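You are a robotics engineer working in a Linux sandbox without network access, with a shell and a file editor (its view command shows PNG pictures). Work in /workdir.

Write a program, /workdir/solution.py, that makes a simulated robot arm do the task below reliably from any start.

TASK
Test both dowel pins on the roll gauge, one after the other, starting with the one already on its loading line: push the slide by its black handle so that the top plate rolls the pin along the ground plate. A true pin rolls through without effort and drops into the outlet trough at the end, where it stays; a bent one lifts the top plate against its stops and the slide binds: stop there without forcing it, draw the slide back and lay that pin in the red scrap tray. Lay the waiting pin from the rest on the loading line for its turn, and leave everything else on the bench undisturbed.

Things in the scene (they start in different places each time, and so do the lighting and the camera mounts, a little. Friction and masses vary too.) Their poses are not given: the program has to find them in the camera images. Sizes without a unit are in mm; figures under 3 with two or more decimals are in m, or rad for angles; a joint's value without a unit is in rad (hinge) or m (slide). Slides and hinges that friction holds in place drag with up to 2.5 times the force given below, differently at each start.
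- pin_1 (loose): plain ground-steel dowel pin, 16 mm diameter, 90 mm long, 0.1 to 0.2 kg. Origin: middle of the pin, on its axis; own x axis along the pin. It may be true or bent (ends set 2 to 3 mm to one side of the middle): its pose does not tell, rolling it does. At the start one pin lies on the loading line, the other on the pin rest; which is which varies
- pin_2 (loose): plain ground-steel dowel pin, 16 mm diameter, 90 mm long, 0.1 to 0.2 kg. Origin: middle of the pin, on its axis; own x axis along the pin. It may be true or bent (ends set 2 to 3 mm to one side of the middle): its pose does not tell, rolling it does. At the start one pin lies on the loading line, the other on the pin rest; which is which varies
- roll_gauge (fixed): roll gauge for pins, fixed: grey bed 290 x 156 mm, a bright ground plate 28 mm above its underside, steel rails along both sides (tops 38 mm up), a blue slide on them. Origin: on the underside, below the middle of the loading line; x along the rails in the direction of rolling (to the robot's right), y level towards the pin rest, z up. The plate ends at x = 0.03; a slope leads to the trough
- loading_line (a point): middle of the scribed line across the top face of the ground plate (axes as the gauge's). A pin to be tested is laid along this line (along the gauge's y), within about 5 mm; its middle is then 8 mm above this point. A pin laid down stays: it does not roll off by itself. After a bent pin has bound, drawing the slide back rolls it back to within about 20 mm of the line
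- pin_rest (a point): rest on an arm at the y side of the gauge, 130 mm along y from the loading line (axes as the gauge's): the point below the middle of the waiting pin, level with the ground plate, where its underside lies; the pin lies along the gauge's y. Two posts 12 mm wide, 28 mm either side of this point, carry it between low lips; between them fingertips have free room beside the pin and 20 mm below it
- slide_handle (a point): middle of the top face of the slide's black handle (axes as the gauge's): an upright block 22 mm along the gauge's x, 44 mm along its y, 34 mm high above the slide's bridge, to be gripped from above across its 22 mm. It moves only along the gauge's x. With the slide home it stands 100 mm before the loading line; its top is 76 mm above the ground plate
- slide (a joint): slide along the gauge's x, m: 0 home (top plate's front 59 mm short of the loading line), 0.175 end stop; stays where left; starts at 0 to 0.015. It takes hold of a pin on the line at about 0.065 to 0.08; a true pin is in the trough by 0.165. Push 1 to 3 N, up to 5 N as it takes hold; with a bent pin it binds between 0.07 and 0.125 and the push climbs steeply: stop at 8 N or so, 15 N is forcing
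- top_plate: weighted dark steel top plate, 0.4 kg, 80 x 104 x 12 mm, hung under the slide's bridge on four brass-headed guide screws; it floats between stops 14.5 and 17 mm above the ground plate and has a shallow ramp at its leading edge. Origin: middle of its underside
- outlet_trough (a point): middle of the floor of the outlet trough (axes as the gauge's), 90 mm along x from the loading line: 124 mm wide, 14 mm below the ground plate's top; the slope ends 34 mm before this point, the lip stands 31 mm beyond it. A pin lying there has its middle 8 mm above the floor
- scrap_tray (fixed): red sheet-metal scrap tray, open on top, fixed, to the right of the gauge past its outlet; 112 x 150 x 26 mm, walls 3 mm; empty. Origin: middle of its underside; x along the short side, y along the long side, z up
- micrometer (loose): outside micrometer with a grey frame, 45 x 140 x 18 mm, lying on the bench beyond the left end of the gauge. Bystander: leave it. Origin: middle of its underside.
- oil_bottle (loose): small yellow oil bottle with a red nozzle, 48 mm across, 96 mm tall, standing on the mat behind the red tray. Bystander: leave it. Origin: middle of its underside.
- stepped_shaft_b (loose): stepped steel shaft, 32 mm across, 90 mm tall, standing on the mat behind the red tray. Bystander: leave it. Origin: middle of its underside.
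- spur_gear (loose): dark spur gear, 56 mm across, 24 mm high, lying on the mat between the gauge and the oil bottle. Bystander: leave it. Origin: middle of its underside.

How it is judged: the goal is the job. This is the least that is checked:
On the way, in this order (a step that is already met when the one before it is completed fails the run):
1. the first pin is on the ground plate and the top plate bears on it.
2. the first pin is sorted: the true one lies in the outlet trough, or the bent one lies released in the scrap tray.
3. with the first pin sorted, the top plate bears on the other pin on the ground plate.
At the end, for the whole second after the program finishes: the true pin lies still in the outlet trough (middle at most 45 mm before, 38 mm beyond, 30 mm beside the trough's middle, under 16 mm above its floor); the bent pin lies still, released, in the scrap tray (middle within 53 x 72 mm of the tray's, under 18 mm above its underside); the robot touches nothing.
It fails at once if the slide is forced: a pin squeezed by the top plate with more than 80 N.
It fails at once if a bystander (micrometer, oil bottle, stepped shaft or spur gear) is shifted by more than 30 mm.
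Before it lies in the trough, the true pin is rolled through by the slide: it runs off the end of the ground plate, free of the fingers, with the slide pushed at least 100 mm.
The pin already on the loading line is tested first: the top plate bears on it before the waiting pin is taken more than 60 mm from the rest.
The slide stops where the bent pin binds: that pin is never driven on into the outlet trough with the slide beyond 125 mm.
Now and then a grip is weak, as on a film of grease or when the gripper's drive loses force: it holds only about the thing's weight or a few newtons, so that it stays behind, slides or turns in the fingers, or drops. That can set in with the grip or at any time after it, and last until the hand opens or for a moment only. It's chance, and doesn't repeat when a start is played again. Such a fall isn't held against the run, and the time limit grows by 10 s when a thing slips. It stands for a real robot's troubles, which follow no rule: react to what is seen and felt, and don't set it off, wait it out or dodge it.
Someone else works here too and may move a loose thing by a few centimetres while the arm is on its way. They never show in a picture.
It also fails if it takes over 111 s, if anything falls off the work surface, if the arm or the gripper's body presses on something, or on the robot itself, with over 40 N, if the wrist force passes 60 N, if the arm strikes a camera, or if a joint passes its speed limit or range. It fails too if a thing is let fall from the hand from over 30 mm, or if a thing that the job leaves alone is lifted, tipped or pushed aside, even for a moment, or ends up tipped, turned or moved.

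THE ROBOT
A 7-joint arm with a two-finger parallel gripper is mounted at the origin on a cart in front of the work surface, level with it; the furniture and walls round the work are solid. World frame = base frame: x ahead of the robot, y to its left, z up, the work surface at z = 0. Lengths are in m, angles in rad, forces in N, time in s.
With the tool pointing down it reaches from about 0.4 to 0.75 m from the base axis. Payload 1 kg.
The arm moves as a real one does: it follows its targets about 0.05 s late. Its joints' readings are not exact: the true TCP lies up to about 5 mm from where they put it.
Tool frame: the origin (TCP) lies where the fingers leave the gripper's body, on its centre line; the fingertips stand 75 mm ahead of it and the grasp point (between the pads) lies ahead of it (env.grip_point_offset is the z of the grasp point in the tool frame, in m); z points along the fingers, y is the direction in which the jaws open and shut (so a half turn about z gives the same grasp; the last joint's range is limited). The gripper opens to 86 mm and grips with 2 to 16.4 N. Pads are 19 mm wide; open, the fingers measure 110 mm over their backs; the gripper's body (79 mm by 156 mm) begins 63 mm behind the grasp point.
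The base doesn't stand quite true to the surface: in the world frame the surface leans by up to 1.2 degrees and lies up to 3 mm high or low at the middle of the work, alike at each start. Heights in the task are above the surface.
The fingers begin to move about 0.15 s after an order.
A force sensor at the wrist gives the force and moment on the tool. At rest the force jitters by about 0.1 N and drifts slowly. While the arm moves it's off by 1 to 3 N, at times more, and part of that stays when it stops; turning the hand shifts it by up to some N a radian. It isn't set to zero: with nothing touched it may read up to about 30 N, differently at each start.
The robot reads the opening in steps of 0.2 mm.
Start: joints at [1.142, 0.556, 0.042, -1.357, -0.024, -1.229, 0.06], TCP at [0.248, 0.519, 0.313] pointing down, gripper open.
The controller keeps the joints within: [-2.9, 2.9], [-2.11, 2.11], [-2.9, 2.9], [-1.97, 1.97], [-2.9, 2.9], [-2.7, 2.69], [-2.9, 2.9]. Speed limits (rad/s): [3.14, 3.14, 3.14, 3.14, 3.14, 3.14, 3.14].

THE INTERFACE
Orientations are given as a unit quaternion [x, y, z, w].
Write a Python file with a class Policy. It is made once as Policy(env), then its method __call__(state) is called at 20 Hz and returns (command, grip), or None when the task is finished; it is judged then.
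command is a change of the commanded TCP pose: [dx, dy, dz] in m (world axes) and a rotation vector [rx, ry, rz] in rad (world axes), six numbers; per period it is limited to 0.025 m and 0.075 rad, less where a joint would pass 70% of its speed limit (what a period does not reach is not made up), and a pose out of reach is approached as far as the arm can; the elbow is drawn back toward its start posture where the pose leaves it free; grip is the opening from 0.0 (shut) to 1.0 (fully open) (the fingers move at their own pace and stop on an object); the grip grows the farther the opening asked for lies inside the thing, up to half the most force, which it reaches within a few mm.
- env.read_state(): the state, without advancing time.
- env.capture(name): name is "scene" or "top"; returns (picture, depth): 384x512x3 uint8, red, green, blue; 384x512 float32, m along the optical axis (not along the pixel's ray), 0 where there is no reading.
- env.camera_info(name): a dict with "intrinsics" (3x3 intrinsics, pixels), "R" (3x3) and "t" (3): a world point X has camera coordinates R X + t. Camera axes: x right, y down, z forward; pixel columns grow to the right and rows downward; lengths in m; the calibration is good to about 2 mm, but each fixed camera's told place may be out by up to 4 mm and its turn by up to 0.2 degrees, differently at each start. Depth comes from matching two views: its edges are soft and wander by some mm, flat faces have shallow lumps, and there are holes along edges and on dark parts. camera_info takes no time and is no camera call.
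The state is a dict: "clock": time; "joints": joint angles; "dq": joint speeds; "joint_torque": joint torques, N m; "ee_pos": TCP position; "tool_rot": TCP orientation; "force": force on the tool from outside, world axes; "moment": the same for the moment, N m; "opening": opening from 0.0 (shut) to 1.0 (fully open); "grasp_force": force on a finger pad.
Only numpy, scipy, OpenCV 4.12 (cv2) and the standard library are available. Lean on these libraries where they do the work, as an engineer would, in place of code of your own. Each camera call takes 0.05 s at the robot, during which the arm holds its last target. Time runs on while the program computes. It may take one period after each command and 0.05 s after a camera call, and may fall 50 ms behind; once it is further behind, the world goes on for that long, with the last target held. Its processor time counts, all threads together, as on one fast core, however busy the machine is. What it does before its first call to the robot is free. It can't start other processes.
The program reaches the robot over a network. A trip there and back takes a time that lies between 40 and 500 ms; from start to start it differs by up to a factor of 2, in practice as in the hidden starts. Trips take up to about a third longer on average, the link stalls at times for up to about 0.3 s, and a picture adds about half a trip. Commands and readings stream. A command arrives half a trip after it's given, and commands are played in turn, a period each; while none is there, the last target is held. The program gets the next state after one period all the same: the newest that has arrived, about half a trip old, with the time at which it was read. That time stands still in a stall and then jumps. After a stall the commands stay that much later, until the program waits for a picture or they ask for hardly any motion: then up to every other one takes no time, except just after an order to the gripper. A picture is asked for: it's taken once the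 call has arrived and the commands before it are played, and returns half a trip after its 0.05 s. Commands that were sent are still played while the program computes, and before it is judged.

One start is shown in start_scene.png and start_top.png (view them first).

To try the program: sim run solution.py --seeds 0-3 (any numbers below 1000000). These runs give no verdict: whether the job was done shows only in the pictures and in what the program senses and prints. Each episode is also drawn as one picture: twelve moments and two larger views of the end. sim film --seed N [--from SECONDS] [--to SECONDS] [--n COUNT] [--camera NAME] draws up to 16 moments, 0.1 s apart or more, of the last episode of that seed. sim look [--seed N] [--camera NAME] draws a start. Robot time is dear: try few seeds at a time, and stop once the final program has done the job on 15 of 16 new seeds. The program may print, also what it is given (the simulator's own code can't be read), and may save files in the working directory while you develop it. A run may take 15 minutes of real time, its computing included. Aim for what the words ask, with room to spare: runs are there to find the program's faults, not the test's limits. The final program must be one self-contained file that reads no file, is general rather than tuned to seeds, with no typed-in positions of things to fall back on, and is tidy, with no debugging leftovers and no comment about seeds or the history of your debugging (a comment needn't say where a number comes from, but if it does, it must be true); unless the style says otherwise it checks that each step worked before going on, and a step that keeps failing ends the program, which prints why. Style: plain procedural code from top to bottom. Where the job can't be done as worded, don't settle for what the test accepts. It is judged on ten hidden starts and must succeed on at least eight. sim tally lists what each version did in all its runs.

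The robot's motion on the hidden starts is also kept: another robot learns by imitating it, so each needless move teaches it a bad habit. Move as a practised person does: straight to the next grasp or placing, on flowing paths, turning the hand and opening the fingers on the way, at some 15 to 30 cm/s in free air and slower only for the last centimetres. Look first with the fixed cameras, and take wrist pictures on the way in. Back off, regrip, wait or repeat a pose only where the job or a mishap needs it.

View /workdir/start_scene.png

View /workdir/start_top.png

```bash
cd /workdir; ls -la; sim --help; sim run --help; sim look --help; sim film --help; nproc; python3 -V
```

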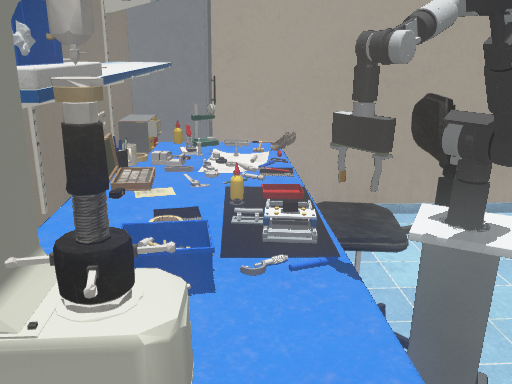

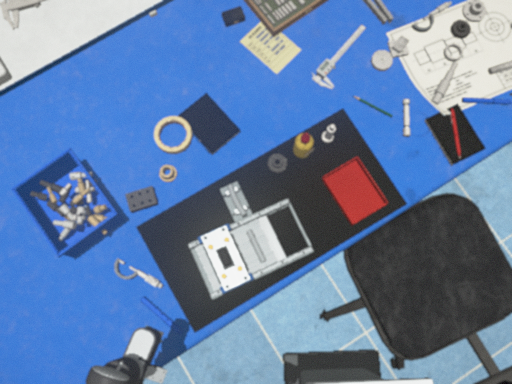

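```text
total 600
drwxr-xr-x  3 agent agent   4096 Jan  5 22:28 .
drwxr-xr-x 23 root  root    4096 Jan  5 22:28 ..
drwxr-xr-x  2 agent agent   4096 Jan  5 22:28 pics
-rw-r--r--  1 agent agent 264012 Jan  1  1970 start_scene.png
-rw-r--r--  1 agent agent 335633 Jan  1  1970 start_top.png
usage: sim [-h] {run,look,film,tally} ...

positional arguments:
  {run,look,film,tally}

options:
  -h, --help            show this help message and exit
usage: sim run [-h] [--seeds SEEDS] [--film] program

positional arguments:
  program

options:
  -h, --help     show this help message and exit
  --seeds SEEDS
  --film
usage: sim look [-h] [--seed SEED] [--camera CAMERA]

options:
  -h, --help       show this help message and exit
  --seed SEED
  --camera CAMERA
usage: sim film [-h] [--seed SEED] [--from START] [--to STOP] [--n N]
                [--camera CAMERA]

options:
  -h, --help       show this help message and exit
  --seed SEED
  --from START
  --to STOP
  --n N
  --camera CAMERA
4
Python 3.13.15
```

```bash
cd /workdir; mkdir -p data; cat > probe.py <<'E'
import numpy as np, pickle, os, time
class Policy:
    def __init__(s, env):
        s.env=env; s.n=0
        print([a for a in dir(env) if not a.startswith('_')], env.grip_point_offset)
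    def __call__(s, st):
        e=s.env
        d={'state':st}
        print(st)
        for c in ['top','scene']:
            d[c]=[]
            for i in range(3):
                d[c].append(e.capture(c)); print(c,e.read_state()['clock'])
            d[c+'_info']=e.camera_info(c)
        print(d['top_info'],d['scene_info'])
        pickle.dump(d,open('/workdir/data/c_%d.pkl'%(time.time()*1000),'wb'))
        return None
E
sim run probe.py --seeds 0-5; ls data pics; sim tally
```

```text
seed 0: ran (3.51 s)
  peaks (forces smoothed over 0.04 s; joint_speed as a share of its limit): {'wrist_N': 0.95, 'joint_speed': 0.01}
  printed:
    ['IKError', 'camera_info', 'capture', 'grip_point_offset', 'read_state'] 0.0634
    {'clock': 0.0, 'joints': array([ 1.14177244,  0.56672995,  0.04390879, -1.35828995, -0.02128444,
           -1.2292585 ,  0.0603147 ]), 'dq': array([-0.00447358,  0.01061039,  0.00061168, -0.00528268,  0.00193075,
            0.0029218 ,  0.00028763]), 'joint_torque': array([ -0.23918116, -30.34674788,  -1.89378317,  12.30422343,
            -0.64951597,  -0.13443571,   0.03614007]), 'ee_pos': array([0.24659567, 0.51933971, 0.30645368]), 'tool_rot': array([ 0.84566633,  0.53367436, -0.00598335,  0.00208337]), 'force': array([  4.79212361,   9.14547208, -15.3145195 ]), 'moment': array([ 0.22249595, -0.28209096, -0.10117643]), 'grasp_force': 0.0, 'opening': 0.9995206920738836}
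    top 0.25
    top 0.65
    top 0.9917
    scene 1.3667
    scene 1.6917
    scene 2.1167
    {'intrinsics': array([[527.39895858,   0.        , 250.97364952],
           [  0.        , 527.39895858, 191.78639895],
           [  0.        ,   0.        ,   1.        ]]), 'R': array([[-0.00309171, -0.9998927 , -0.01431863],
           [-0.97942393,  0.00591718, -0.20172691],
           [ 0.20178999,  0.01340033, -0.97933714]]), 't': array([0.29852893, 0.62685189, 1.27055734])} {'intrinsics': array([[453.41790076,   0.        , 257.52463741],
           [  0.        , 453.41790076, 196.42313925],
           [  0.        ,   0.        ,   1.        ]]), 'R': array([[-0.90563129, -0.42318053, -0.02738976],
           [-0.10155896,  0.27914435, -0.95486345],
           [ 0.41172532, -0.86197255, -0.29577963]]), 't': array([0.6497647 , 0.06382477, 1.4476148 ])}
seed 1: ran (3.98 s)
  peaks (forces smoothed over 0.04 s; joint_speed as a share of its limit): {'wrist_N': 0.95, 'joint_speed': 0.01}
  printed:
    ['IKError', 'camera_info', 'capture', 'grip_point_offset', 'read_state'] 0.0634
    {'clock': 0.0, 'joints': array([ 1.14178084,  0.56673765,  0.04389707, -1.35829832, -0.02128207,
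           -1.22923628,  0.0602981 ]), 'dq': array([-0.00432722,  0.01098208,  0.00252117, -0.00441685,  0.00205639,
            0.0021621 ,  0.00057437]), 'joint_torque': array([ -0.233897  , -30.30742871,  -1.87488101,  12.35102851,
            -0.61449095,  -0.11933439,   0.03552443]), 'ee_pos': array([0.24659625, 0.519341  , 0.30644699]), 'tool_rot': array([ 0.8456625 ,  0.53368046, -0.00597991,  0.00208308]), 'force': array([ 1.34395726, -8.76498203, -3.95030617]), 'moment': array([-0.09247636,  0.02575721, -0.10906705]), 'grasp_force': 0.0, 'opening': 0.9995206920738836}
    top 0.3083
    top 0.75
    top 1.1833
    scene 1.6167
    scene 2.1083
    scene 2.5417
    {'intrinsics': array([[527.39895858,   0.        , 250.97364952],
           [  0.        , 527.39895858, 191.78639895],
           [  0.        ,   0.        ,   1.        ]]), 'R': array([[-0.01909204, -0.99975897, -0.01083999],
           [-0.98392344,  0.02071296, -0.17738556],
           [ 0.17756733,  0.00727907, -0.98408173]]), 't': array([0.28805736, 0.59277612, 1.28411784])} {'intrinsics': array([[453.41790076,   0.        , 257.52463741],
           [  0.        , 453.41790076, 196.42313925],
           [  0.        ,   0.        ,   1.        ]]), 'R': array([[-0.89323791, -0.44952616, -0.00722974],
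           [-0.12930369,  0.27226997, -0.95349338],
           [ 0.43058866, -0.8507616 , -0.30132725]]), 't': array([0.70090051, 0.07517486, 1.44350463])}
seed 2: ran (3.26 s)
  peaks (forces smoothed over 0.04 s; joint_speed as a share of its limit): {'wrist_N': 0.95, 'joint_speed': 0.01}
  printed:
    ['IKError', 'camera_info', 'capture', 'grip_point_offset', 'read_state'] 0.0634
    {'clock': 0.0, 'joints': array([ 1.14179215,  0.56673794,  0.04390248, -1.35829074, -0.02129121,
           -1.22922954,  0.0603037 ]), 'dq': array([-0.00284883,  0.01138141,  0.00204035, -0.00601233,  0.00193283,
            0.00165142,  0.00026499]), 'joint_torque': array([-2.39890497e-01, -3.03435192e+01, -1.93364663e+00,  1.23037946e+01,
           -6.38744063e-01, -1.31767170e-01, -6.38983549e-03]), 'ee_pos': array([0.24659185, 0.51934859, 0.30644938]), 'tool_rot': array([ 0.84565901,  0.53368608, -0.00597246,  0.00208134]), 'force': array([ -0.35887572,  -3.30190675, -13.15483813]), 'moment': array([ 0.1264184 ,  0.17831295, -0.04984123]), 'grasp_force': 0.0, 'opening': 0.9995206920738836}
    top 0.275
    top 0.5833
    top 0.8833
    scene 1.225
    scene 1.5417
    scene 1.875
    {'intrinsics': array([[527.39895858,   0.        , 250.97364952],
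           [  0.        , 527.39895858, 191.78639895],
           [  0.        ,   0.        ,   1.        ]]), 'R': array([[-0.02864742, -0.9993131 , -0.02350842],
           [-0.98022011,  0.03269188, -0.19519162],
           [ 0.19582608,  0.01745169, -0.98048334]]), 't': array([0.30197471, 0.60302862, 1.29909057])} {'intrinsics': array([[453.41790076,   0.        , 257.52463741],
           [  0.        , 453.41790076, 196.42313925],
           [  0.        ,   0.        ,   1.        ]]), 'R': array([[-8.96494936e-01, -4.43053869e-01,  3.14741431e-04],
           [-1.34967984e-01,  2.72423467e-01, -9.52664210e-01],
           [ 4.21995822e-01, -8.54101120e-01, -3.04024346e-01]]), 't': array([0.66114762, 0.08287682, 1.44307731])}
seed 3: ran (3.83 s)
  peaks (forces smoothed over 0.04 s; joint_speed as a share of its limit): {'wrist_N': 0.95, 'joint_speed': 0.01}
  printed:
    ['IKError', 'camera_info', 'capture', 'grip_point_offset', 'read_state'] 0.0634
    {'clock': 0.0, 'joints': array([ 1.141784  ,  0.56673643,  0.04389409, -1.35829169, -0.02127076,
           -1.22924071,  0.06030634]), 'dq': array([-0.00337126,  0.01157894,  0.00124305, -0.0057793 ,  0.00144794,
            0.00079343,  0.00013447]), 'joint_torque': array([ -0.19997129, -30.32672861,  -1.91311852,  12.26788621,
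            -0.63976629,  -0.10894534,   0.04373051]), 'ee_pos': array([0.24659394, 0.51934289, 0.30644956]), 'tool_rot': array([ 0.8456656 ,  0.53367556, -0.00598115,  0.00207851]), 'force': array([4.3308013 , 0.02180048, 0.48103614]), 'moment': array([ 0.00052   , -0.06222707, -0.03400624]), 'grasp_force': 0.0, 'opening': 0.9995206920738836}
    top 0.3083
    top 0.7
    top 1.0667
    scene 1.55
    scene 2.0
    scene 2.4167
    {'intrinsics': array([[527.39895858,   0.        , 250.97364952],
           [  0.        , 527.39895858, 191.78639895],
           [  0.        ,   0.        ,   1.        ]]), 'R': array([[-0.01241863, -0.99968616, -0.02175663],
           [-0.98275301,  0.01621734, -0.18421052],
           [ 0.18450555,  0.01909375, -0.98264598]]), 't': array([0.29362825, 0.60715222, 1.2981046 ])} {'intrinsics': array([[453.41790076,   0.        , 257.52463741],
           [  0.        , 453.41790076, 196.42313925],
           [  0.        ,   0.        ,   1.        ]]), 'R': array([[-0.89333696, -0.44901356,  0.01832731],
           [-0.14844181,  0.25634818, -0.95511813],
           [ 0.42416282, -0.85596287, -0.29565769]]), 't': array([0.67369997, 0.11076623, 1.44858407])}
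seed 4: ran (4.2 s)
  peaks (forces smoothed over 0.04 s; joint_speed as a share of its limit): {'wrist_N': 0.95, 'joint_speed': 0.01}
  printed:
    ['IKError', 'camera_info', 'capture', 'grip_point_offset', 'read_state'] 0.0634
    {'clock': 0.0, 'joints': array([ 1.14178282,  0.566738  ,  0.0439001 , -1.35828495, -0.02128031,
           -1.22924128,  0.06028811]), 'dq': array([-0.00376211,  0.01058045,  0.00098108, -0.00504664,  0.0018318 ,
            0.00120191,  0.00013188]), 'joint_torque': array([-2.25780129e-01, -3.03753404e+01, -1.92748702e+00,  1.23110052e+01,
           -6.57653070e-01, -8.00042784e-02, -1.59149003e-02]), 'ee_pos': array([0.24659513, 0.51934571, 0.30645094]), 'tool_rot': array([ 0.84565888,  0.53368625, -0.00597757,  0.00207941]), 'force': array([-10.82286088,  -0.94087472,  -3.25324816]), 'moment': array([ 0.02118067,  0.32634807, -0.11729548]), 'grasp_force': 0.0, 'opening': 0.9995206920738836}
    top 0.3083
    top 0.875
    top 1.375
    scene 1.825
    scene 2.2833
    scene 2.7167
    {'intrinsics': array([[527.39895858,   0.        , 250.97364952],
           [  0.        , 527.39895858, 191.78639895],
           [  0.        ,   0.        ,   1.        ]]), 'R': array([[-0.07174633, -0.99720354, -0.02091785],
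           [-0.9764682 ,  0.0744998 , -0.20238485],
           [ 0.20337726,  0.00590525, -0.97908264]]), 't': array([0.31881099, 0.61137692, 1.26545879])} {'intrinsics': array([[453.41790076,   0.        , 257.52463741],
           [  0.        , 453.41790076, 196.42313925],
           [  0.        ,   0.        ,   1.        ]]), 'R': array([[-0.89648356, -0.4430618 ,  0.00366947],
           [-0.14068729,  0.2767915 , -0.95057538],
           [ 0.42014796, -0.85269145, -0.3104722 ]]), 't': array([0.68334646, 0.08465979, 1.46122223])}
seed 5: ran (3.48 s)
  peaks (forces smoothed over 0.04 s; joint_speed as a share of its limit): {'wrist_N': 0.95, 'joint_speed': 0.01}
  printed:
    ['IKError', 'camera_info', 'capture', 'grip_point_offset', 'read_state'] 0.0634
    {'clock': 0.0, 'joints': array([ 1.14178463,  0.56672909,  0.04389792, -1.3583045 , -0.02127872,
           -1.22925183,  0.06028557]), 'dq': array([-0.00396363,  0.01013771,  0.00174491, -0.00529828,  0.0018891 ,
            0.00014009, -0.0004484 ]), 'joint_torque': array([ -0.2093802 , -30.3848904 ,  -1.89145037,  12.24978783,
            -0.66474831,  -0.14153202,   0.05218563]), 'ee_pos': array([0.2465909 , 0.51933682, 0.30644974]), 'tool_rot': array([ 0.84565818,  0.53368724, -0.00598622,  0.00208558]), 'force': array([  2.06574735, -10.7470669 ,  -2.11115604]), 'moment': array([-0.63852443, -0.2086152 ,  0.45529739]), 'grasp_force': 0.0, 'opening': 0.9995206920738836}
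    top 0.4
    top 0.7583
    top 1.0833
    scene 1.4083
    scene 1.7167
    scene 2.075
    {'intrinsics': array([[527.39895858,   0.        , 250.97364952],
           [  0.        , 527.39895858, 191.78639895],
           [  0.        ,   0.        ,   1.        ]]), 'R': array([[-0.03554075, -0.99918949, -0.01890044],
           [-0.97743599,  0.03869499, -0.20765739],
           [ 0.20822043,  0.01109367, -0.97801901]]), 't': array([0.30317069, 0.60906141, 1.29518653])} {'intrinsics': array([[453.41790076,   0.        , 257.52463741],
           [  0.        , 453.41790076, 196.42313925],
           [  0.        ,   0.        ,   1.        ]]), 'R': array([[-0.89239852, -0.45095376, -0.01629708],
           [-0.11132409,  0.25501268, -0.96050793],
           [ 0.43730062, -0.85534159, -0.27777496]]), 't': array([0.70319781, 0.09931928, 1.44916796])}
6 run
data:
c_1799188115724.pkl
c_1799188116273.pkl
c_1799188116689.pkl
c_1799188116785.pkl
c_1799188125547.pkl
c_1799188125711.pkl

pics:
version 1, probe.py: 6 runs, on seeds 0-5; peak wrist force 1 N, highest fall 0 mm, largest shift of a thing to be left alone 0 mm
The program as it stands hasn't run.
```

```bash
cd /workdir; cat > v.py <<'E'
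import pickle,glob,numpy as np,cv2
fs=sorted(glob.glob('data/c_*.pkl'))
D=[pickle.load(open(f,'rb')) for f in fs]
ims=[d['top'][0][0] for d in D]
cv2.imwrite('a.png',np.vstack([np.hstack(ims[:3]),np.hstack(ims[3:6])])[...,::-1])
d=D[0]
im,dp=d['top'][0]
a=cv2.resize(im[150:320,160:400],None,fx=5,fy=5,interpolation=cv2.INTER_CUBIC)
i=d['top_info'];K=i['intrinsics']
v,u=np.mgrid[:384,:512]
P=(np.stack([(u-K[0,2])/K[0,0]*dp,(v-K[1,2])/K[1,1]*dp,dp],-1)-i['t'])@i['R']
z=cv2.applyColorMap(np.clip((P[...,2]+.01)/.13*255,0,255).astype(np.uint8),cv2.COLORMAP_TURBO);z[dp==0]=0
b=cv2.resize(z[150:320,160:400],None,fx=5,fy=5,interpolation=cv2.INTER_NEAREST)
cv2.imwrite('b.png',np.vstack([a[...,::-1],b]))
im,dp=d['scene'][0]
cv2.imwrite('c.png',cv2.resize(im[160:270,200:350],None,fx=8,fy=8,interpolation=cv2.INTER_CUBIC)[...,::-1])
for c in ['top','scene']: print(-d[c+'_info']['R'].T@d[c+'_info']['t'])
E
python3 v.py; sim look --seed 0; python3 -c "import matplotlib"
```

View /workdir/a.png

View /workdir/b.png

View /workdir/c.png

```text
[0.34535577 0.25938182 1.39854174]
[-0.00507139  1.50288037  0.51747633]
picture: /workdir/pics/look_1.png
Traceback (most recent call last):
  File "<string>", line 1, in <module>
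    import matplotlib
ModuleNotFoundError: No module named 'matplotlib'
```

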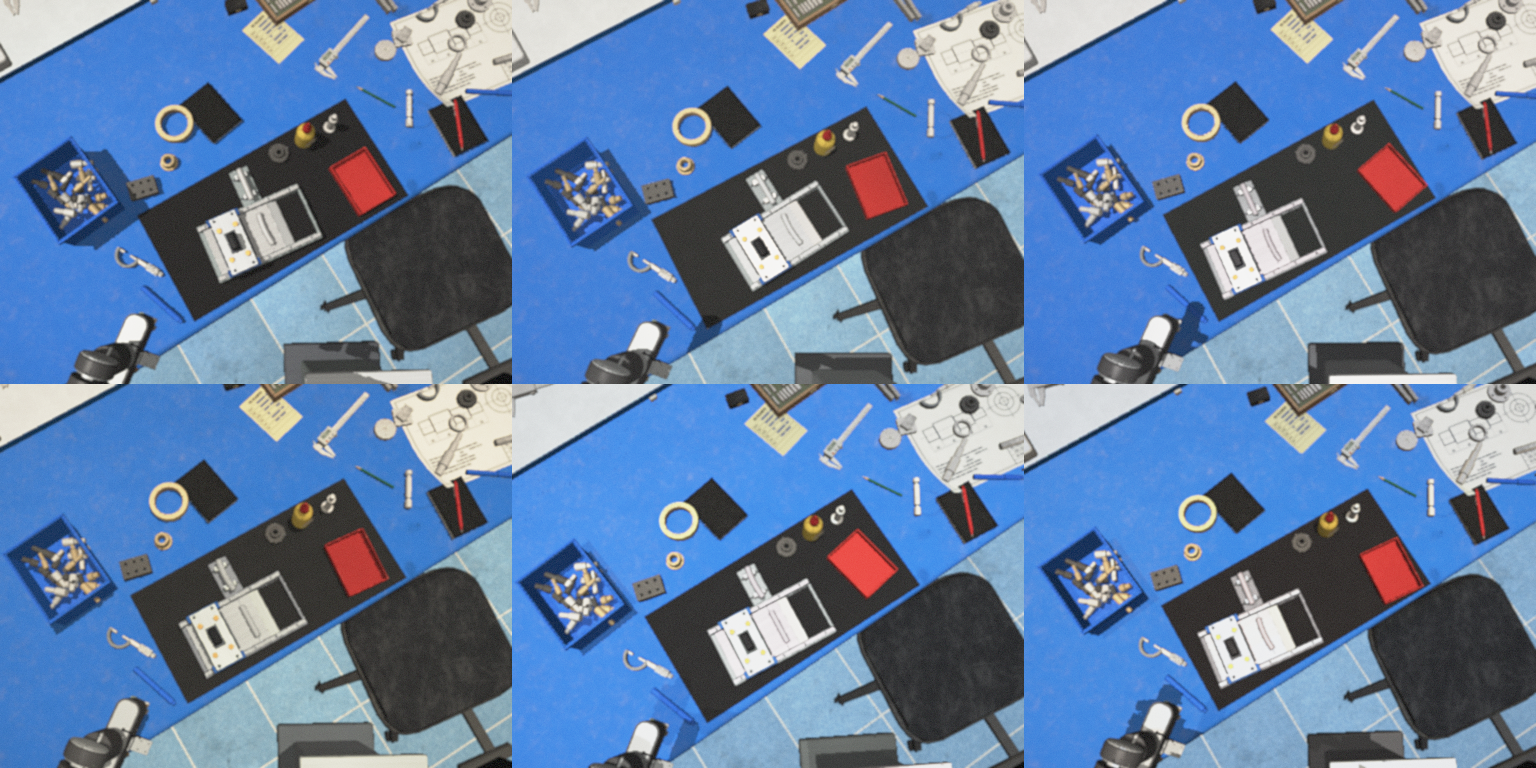

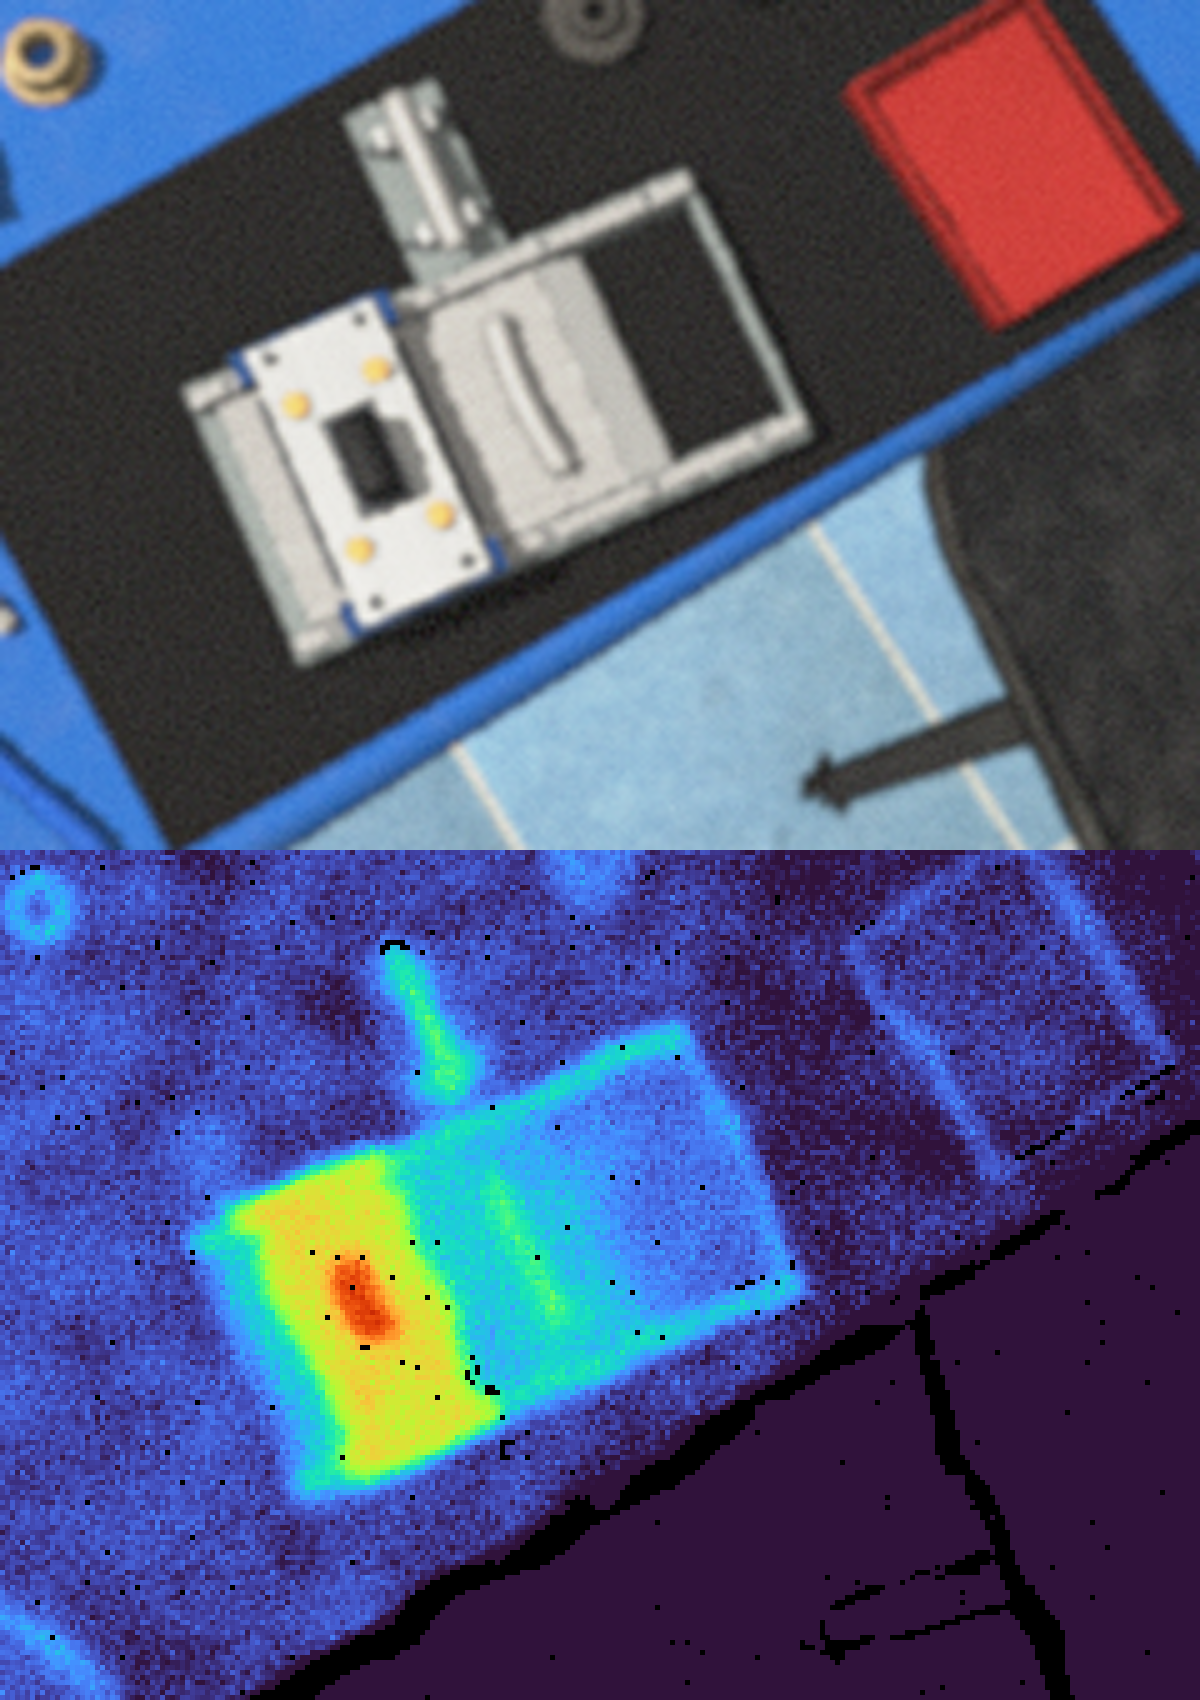

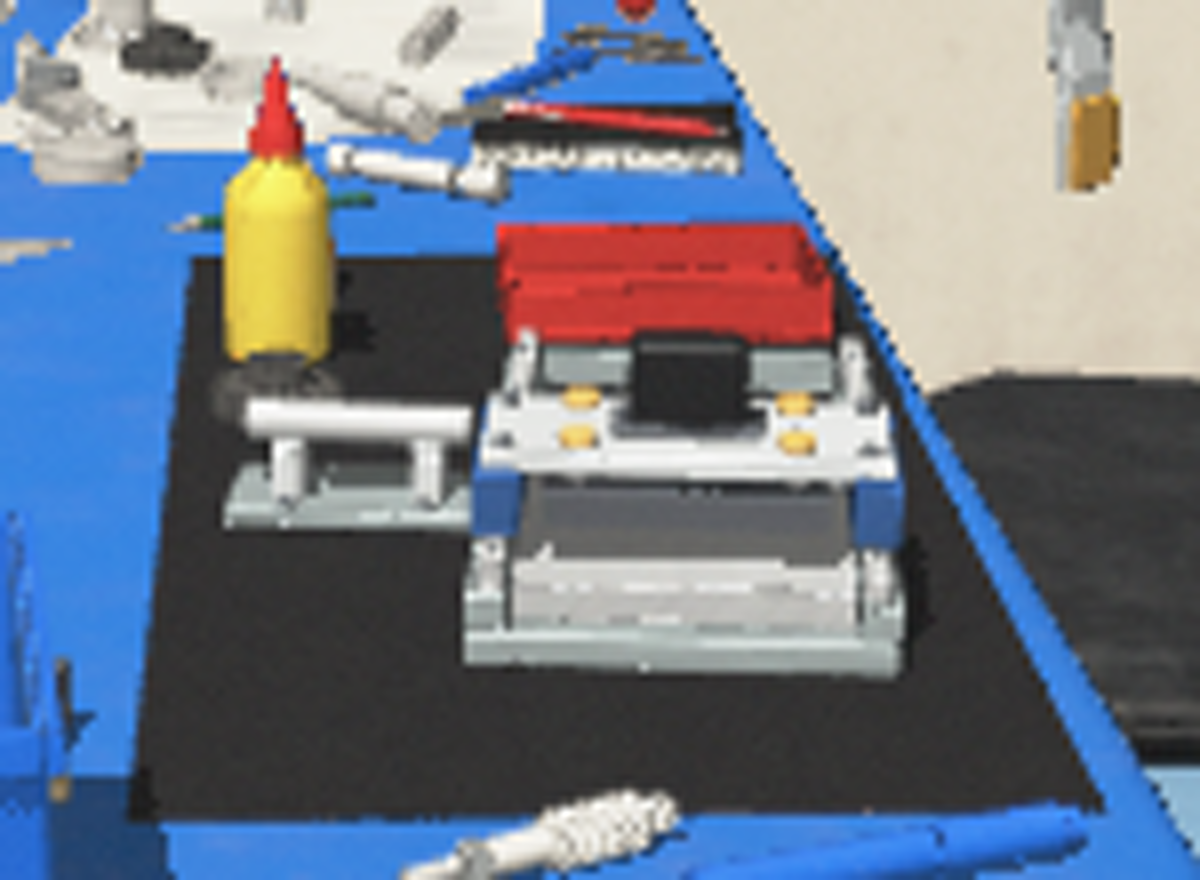

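```bash
cd /workdir; cat > v2.py <<'E'
import pickle,glob,numpy as np,cv2
from scipy import ndimage as ni
fs=sorted(glob.glob('data/c_*.pkl'))
D=[pickle.load(open(f,'rb')) for f in fs]
np.set_printoptions(precision=4,suppress=True)
def cloud(dp,i):
    K=i['intrinsics'];v,u=np.mgrid[:384,:512]
    return (np.stack([(u-K[0,2])/K[0,0]*dp,(v-K[1,2])/K[1,1]*dp,dp],-1)-i['t'])@i['R']
def proj(X,i):
    c=(X@i['R'].T+i['t'])@i['intrinsics'].T; return (c[...,:2]/c[...,2:]).astype(np.float32)
outs=[];hs=[];res=[]
for d in D:
    for c in ['scene','top']:
        im,dp=d[c][0];i=d[c+'_info'];P=cloud(dp,i)
        m=(dp>0)&(abs(P[...,2])<.03)&(np.hypot(P[...,0]-.6,P[...,1]-.25)<.6)
        Q=P[m];k=np.ones(len(Q),bool)
        A=np.c_[Q[:,:2]-[.5,.25],np.ones(len(Q))]
        for t in [.015,.01,.008,.008]:
            co=np.linalg.lstsq(A[k],Q[k,2],rcond=None)[0];r=Q[:,2]-A@co;k=abs(r)<t
        print(c,co,r[k].std(), np.std((d[c][0][1]-d[c][1][1])[m&(d[c][1][1]>0)]))
    H=P[...,2]-((P[...,:2]-[.5,.25])@co[:2]+co[2])
    res.append(cv2.applyColorMap(np.clip((cv2.GaussianBlur(H*(dp>0),(0,0),1.5)+.01)/.02*255,0,255).astype(np.uint8),cv2.COLORMAP_TURBO))
    f=im.astype(float);y=np.minimum(f[...,0],f[...,1]+20)-f[...,2]
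    l,n=ni.label((y>45)&(H>.055)&(H<.09))
    pts=[]
    C=-i['R'].T@i['t']
    for j in range(1,n+1):
        mm=ni.binary_dilation(l==j,iterations=2)
        if not 8<(l==j).sum()<45: continue
        v,u=ni.center_of_mass(np.clip(y-25,0,None)*mm)
        ray=i['R'].T@np.linalg.solve(i['intrinsics'],[u,v,1])
        z=.075+co[2]
        p=C+ray*(z-C[2])/ray[2]
        if np.hypot(p[0]-.46,p[1]-.35)<.12: pts.append(p)
    pts=np.array(pts);c0=pts.mean(0);_,_,V=np.linalg.svd(pts[:,:2]-c0[:2]);ey=V[0]*np.sign(V[0,0])
    nz=np.r_[-co[:2],1];nz/=np.linalg.norm(nz);ex=np.cross(np.r_[ey,0],nz);ex/=np.linalg.norm(ex);R=np.c_[ex,np.cross(nz,ex),nz]
    print(len(pts),c0,np.degrees(np.arctan2(ex[1],ex[0])),((pts-c0)@R)[:,:2].ravel()*1000)
    o=c0-.075*nz
    gy,gx=np.mgrid[.2:-.1:-.0005,-.1:.26:.0005]
    uv=proj(np.stack([gx,gy,0*gx+.036],-1)@R.T+o,i)
    a=cv2.remap(im,uv,None,cv2.INTER_CUBIC)[...,::-1].copy()
    a[::100,::4]=(0,255,0);a[::4,::100]=(0,255,0)
    outs.append(a);hs.append(cv2.remap(np.where(dp>0,H,np.nan).astype(np.float32),uv,None,cv2.INTER_LINEAR))
cv2.imwrite('a.png',np.vstack([np.hstack(outs[:2]),np.hstack(outs[2:4]),np.hstack(outs[4:6])]))
cv2.imwrite('b.png',np.vstack([np.hstack(res[:3]),np.hstack(res[3:6])]))
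E
python3 v2.py
```

View /workdir/a.png

View /workdir/b.png

View /workdir/pics/look_1.png

```text
scene [ 0.0001  0.0182 -0.0085] 0.002974893145804879 0.008068738
top [-0.0037  0.0156 -0.0031] 0.003629504929958305 0.005186736
4 [0.4844 0.3318 0.0719] -67.33191673571343 [ 22.2566  39.9566 -22.0212  40.1819  21.8808 -40.383  -22.1163 -39.7555]
scene [-0.0058  0.0178 -0.0036] 0.002837837074483626 0.0077006468
top [-0.0066  0.0133 -0.0016] 0.0035835120343889536 0.0050279275
4 [0.4859 0.303  0.0734] -58.58918714976339 [ 21.9329  40.2259 -22.1159  39.729   22.0407 -39.8925 -21.8576 -40.0624]
scene [-0.      0.0112  0.0027] 0.0029630559628909883 0.0080405
top [-0.0062  0.0106 -0.0009] 0.003617849792355846 0.0051266365
4 [0.4419 0.3831 0.0741] -66.05913132667075 [ 21.9942  39.9602 -21.9871  40.0405  22.2501 -39.974  -22.2572 -40.0267]
scene [-0.0021  0.0147 -0.0065] 0.003178255819340297 0.007820282
top [-0.0075  0.0153 -0.0075] 0.003604428637305972 0.005027509
4 [0.447  0.3673 0.0675] -62.67737443238078 [ 22.1152  40.1871 -22.0772  40.182   22.0447 -40.2561 -22.0828 -40.113 ]
scene [-0.0049  0.0144  0.0017] 0.002843631453777802 0.008162382
top [-0.009   0.0127 -0.0004] 0.003585068983479146 0.004900577
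4 [0.4705 0.3235 0.0746] -66.08908737205299 [ 21.8942  39.8656 -21.8784  39.7503  21.8734 -39.8965 -21.8892 -39.7194]
scene [-0.0046  0.0106  0.0023] 0.002966978656594817 0.008440129
top [-0.006   0.0127 -0.0033] 0.003642992026353797 0.005116456
4 [0.4397 0.3942 0.0717] -67.58318446659683 [ 22.0024  39.7726 -21.7986  40.0946  22.0258 -40.1426 -22.2297 -39.7247]
```

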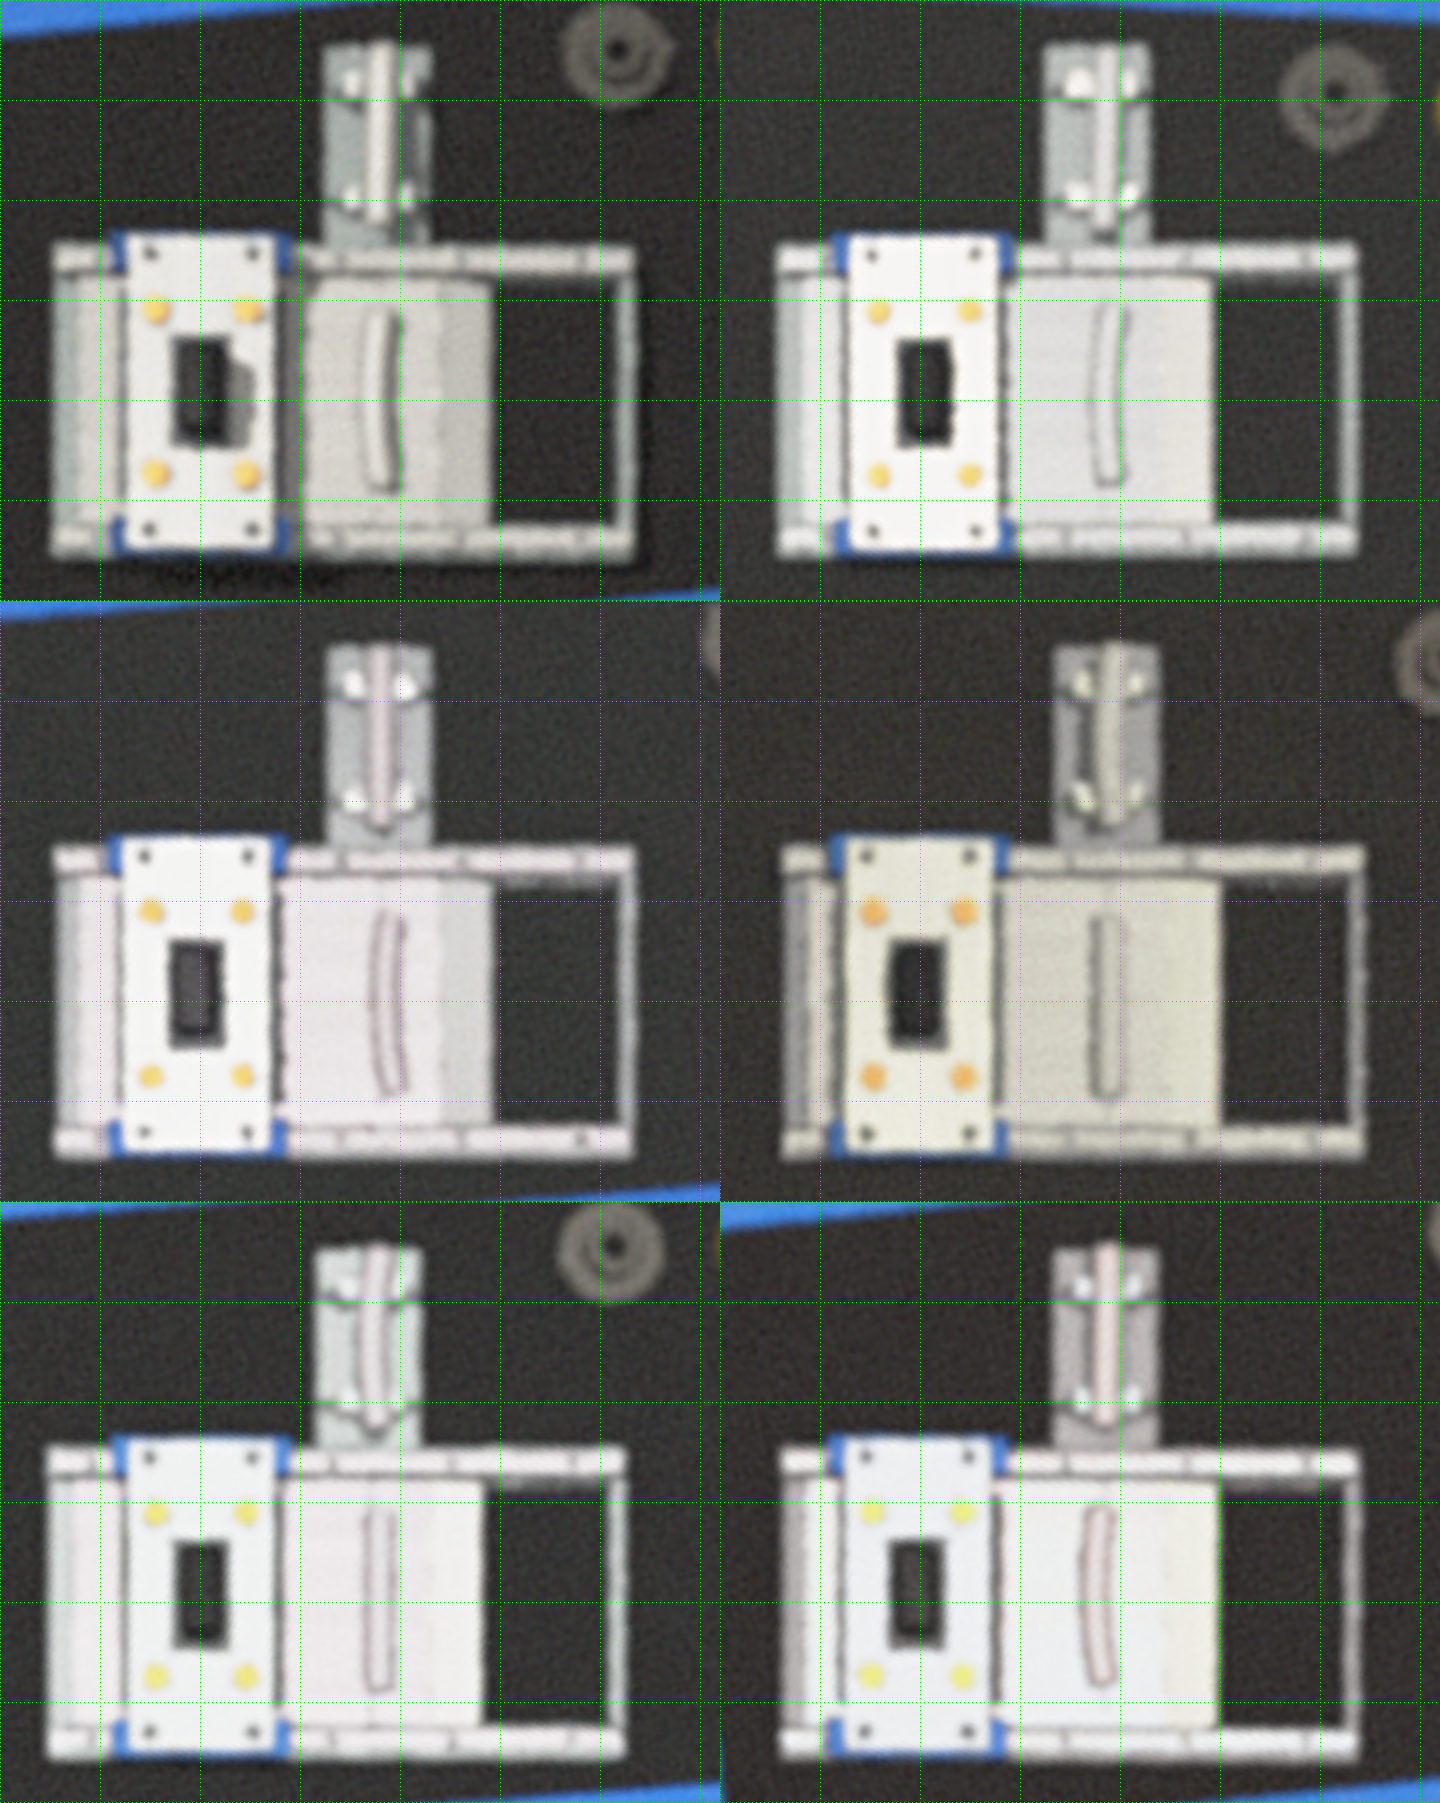

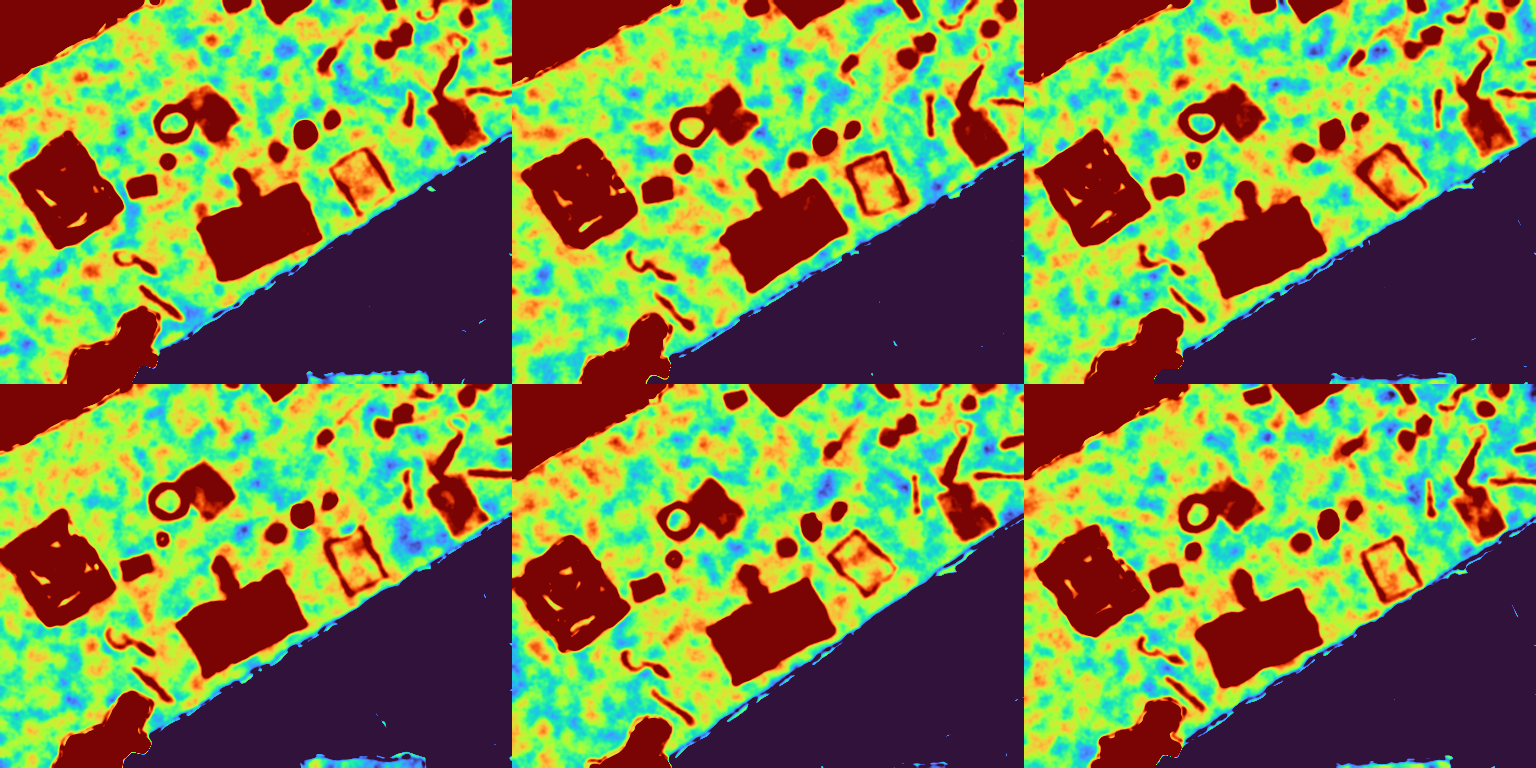

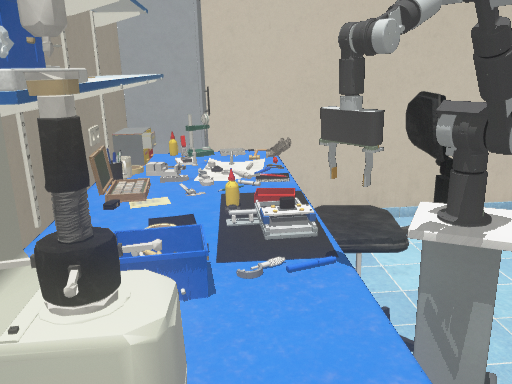

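```bash
cd /workdir; cat > exp1.py <<'E'
import numpy as np, cv2, pickle, time, itertools
from scipy import ndimage as ni
from scipy.spatial.transform import Rotation as Rot
def cloud(dp,i):
    K=i['intrinsics'];v,u=np.mgrid[:384,:512]
    return (np.stack([(u-K[0,2])/K[0,0]*dp,(v-K[1,2])/K[1,1]*dp,dp],-1)-i['t'])@i['R']
def proj(X,i):
    c=(X@i['R'].T+i['t'])@i['intrinsics'].T; return (c[...,:2]/c[...,2:]).astype(np.float32)
def gauge(im,dp,i):
    P=cloud(dp,i)
    m=(dp>0)&(abs(P[...,2])<.03)&(np.hypot(P[...,0]-.6,P[...,1]-.25)<.6)
    Q=P[m][::5];k=np.ones(len(Q),bool)
    A=np.c_[Q[:,:2],np.ones(len(Q))]
    for t in [.015,.01,.008,.008]:
        co=np.linalg.lstsq(A[k],Q[k,2],rcond=None)[0];r=Q[:,2]-A@co;k=abs(r)<t
    H=P[...,2]-(P[...,:2]@co[:2]+co[2])
    f=im.astype(float);y=np.minimum(f[...,0],f[...,1]+20)-f[...,2]
    l,n=ni.label((y>45)&(H>.055)&(H<.09));pts=[];C=-i['R'].T@i['t']
    nz=np.r_[-co[:2],1];nz/=np.linalg.norm(nz)
    for j in range(1,n+1):
        if not 8<(l==j).sum()<45: continue
        mm=ni.binary_dilation(l==j,iterations=2)
        v,u=ni.center_of_mass(np.clip(y-25,0,None)*mm)
        ray=i['R'].T@np.linalg.solve(i['intrinsics'],[u,v,1])
        p=C+ray*(.075+co[2]-C@nz)/(ray@nz)
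        if np.hypot(p[0]-.46,p[1]-.35)<.12: pts.append(p)
    pts=np.array(pts);c0=pts.mean(0);_,_,V=np.linalg.svd(pts[:,:2]-c0[:2]);ey=V[0]*np.sign(V[0,0])
    ex=np.cross(np.r_[ey,0],nz);ex/=np.linalg.norm(ex);R=np.c_[ex,np.cross(nz,ex),nz]
    o=c0-.075*nz
    gy,gx=np.mgrid[-.04:.04:.002,.125:.175:.0005]
    a=cv2.remap(im,proj(np.stack([gx,gy,0*gx+.014],-1)@R.T+o,i),None,cv2.INTER_CUBIC).mean((0,2))
    xe=gx[0,np.argmin(ni.gaussian_filter1d(a,3,order=1))]
    return o+ex*(xe-.057),R,.157-xe
class Policy:
    def __init__(s, env):
        s.env=env; s.g=s.run(); s.log=[]; s.pics=[]; s.tag=''
    def __call__(s,st):
        s.st=st
        r=next(s.g,None)
        s.log.append((s.tag,s.p.copy(),s.r.as_quat(),s.grip,st))
        if r is None: pickle.dump(dict(log=s.log,pics=s.pics,o=s.o,R=s.R,s0=s.s0),open('/workdir/data/e_%d.pkl'%(time.time()*1000),'wb'))
        return r
    def cap(s,c='top'):
        im,dp=s.env.capture(c);i=s.env.camera_info(c);s.pics.append((s.tag,c,im,dp,i,s.env.read_state()));return im,dp,i
    def step(s,p,r=None):
        r=s.r if r is None else r
        c=np.r_[p-s.p,(r*s.r.inv()).as_rotvec()];s.p=p;s.r=r
        return c,s.grip
    def wait(s,n):
        for _ in range(n): yield s.step(s.p)
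    def move(s,g,T):
        p1=s.o+s.R@(np.array(g)+[0,0,.075]);p0=s.p;r0=s.r;rv=(s.rg*r0.inv()).as_rotvec()
        for u in np.linspace(0,1,int(T*20)+1)[1:]:
            w=u*u*(3-2*u);yield s.step(p0+w*(p1-p0),Rot.from_rotvec(w*rv)*r0)
    def guard(s,d,v,dist,lim):
        d=s.R@d;f0=s.st['force']
        for _ in range(int(dist/v*20)):
            if (f0-s.st['force'])@d>lim: return True
            yield s.step(s.p+d*v/20)
    def run(s):
        s.p=s.st['ee_pos'];s.r=Rot.from_quat(s.st['tool_rot']);s.grip=.6
        s.o,s.R,s.s0=gauge(*s.cap());print(s.o,s.s0);s.cap('scene')
        s.rg=Rot.from_matrix(s.R@np.array([[0,1,0],[1,0,0],[0,0,-1]]))
        s.tag='go';yield from s.move([-.1+s.s0,0,.125],1.8)
        s.tag='down';yield from s.move([-.1+s.s0,0,.084],.8);yield from s.wait(12)
        s.tag='close';s.grip=.1;yield from s.wait(24);s.cap();s.cap('scene')
        s.tag='push';b=yield from s.guard([1,0,0],.02,.166-s.s0,9)
        s.tag='hold';yield from s.wait(6)
        s.tag='back';yield from s.move([-.088,0,.084],2);yield from s.wait(10)
        s.tag='home';yield from s.guard([-1,0,0],.01,.025,9);yield from s.wait(10)
        s.tag='open';s.grip=.5;yield from s.wait(14);s.cap()
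        s.tag='up';yield from s.move([-.1,0,.125],.6);s.cap();s.cap('scene')
        s.tag='over';yield from s.move([0.0,0,.125],1);s.cap();s.cap('scene');s.grip=.7
        s.tag='down2';yield from s.move([0.0,0,.05],1);yield from s.wait(10)
        s.tag='touch';yield from s.guard([0,0,-1],.008,.035,3);yield from s.wait(10);s.cap();s.cap('scene')
        s.tag='up2';yield from s.guard([0,0,1],.008,.005,100)
        s.tag='close2';s.grip=0;yield from s.wait(24)
        s.tag='lift';yield from s.guard([0,0,1],.02,.015,100);yield from s.wait(12)
        s.tag='lower';yield from s.guard([0,0,-1],.01,.015,4);s.grip=.5;yield from s.wait(12)
        s.tag='up3';yield from s.move([0.0,0,.125],1)
        s.tag='rest';yield from s.move([0.0,0.13,.07],1);s.cap();s.cap('scene');yield from s.wait(10)
E
sim run exp1.py --seeds 2-3; ls data pics
```

```text
seed 2: ran (36.27 s, 0.05 s of it while the program computed)
  peaks (forces smoothed over 0.04 s; joint_speed as a share of its limit): {'wrist_N': 13.21, 'joint_speed': 0.23}
  printed:
    [ 0.51877648  0.24934011 -0.00320448] 0.009500000000000008
seed 3: ran (37.82 s, 0.05 s of it while the program computed)
  peaks (forces smoothed over 0.04 s; joint_speed as a share of its limit): {'wrist_N': 17.33, 'joint_speed': 0.22}
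  printed:
    [ 4.77880792e-01  3.01435455e-01 -2.90388245e-04] 0.010000000000000009
seed 2 drawn, picture: /workdir/pics/film_8_2.png
seed 3 drawn, picture: /workdir/pics/film_8_3.png
2 run
data:
c_1799188115724.pkl
c_1799188116273.pkl
c_1799188116689.pkl
c_1799188116785.pkl
c_1799188125547.pkl
c_1799188125711.pkl
e_1799188256016.pkl
e_1799188256908.pkl

pics:
film_8_2.png
film_8_3.png
look_1.png
```

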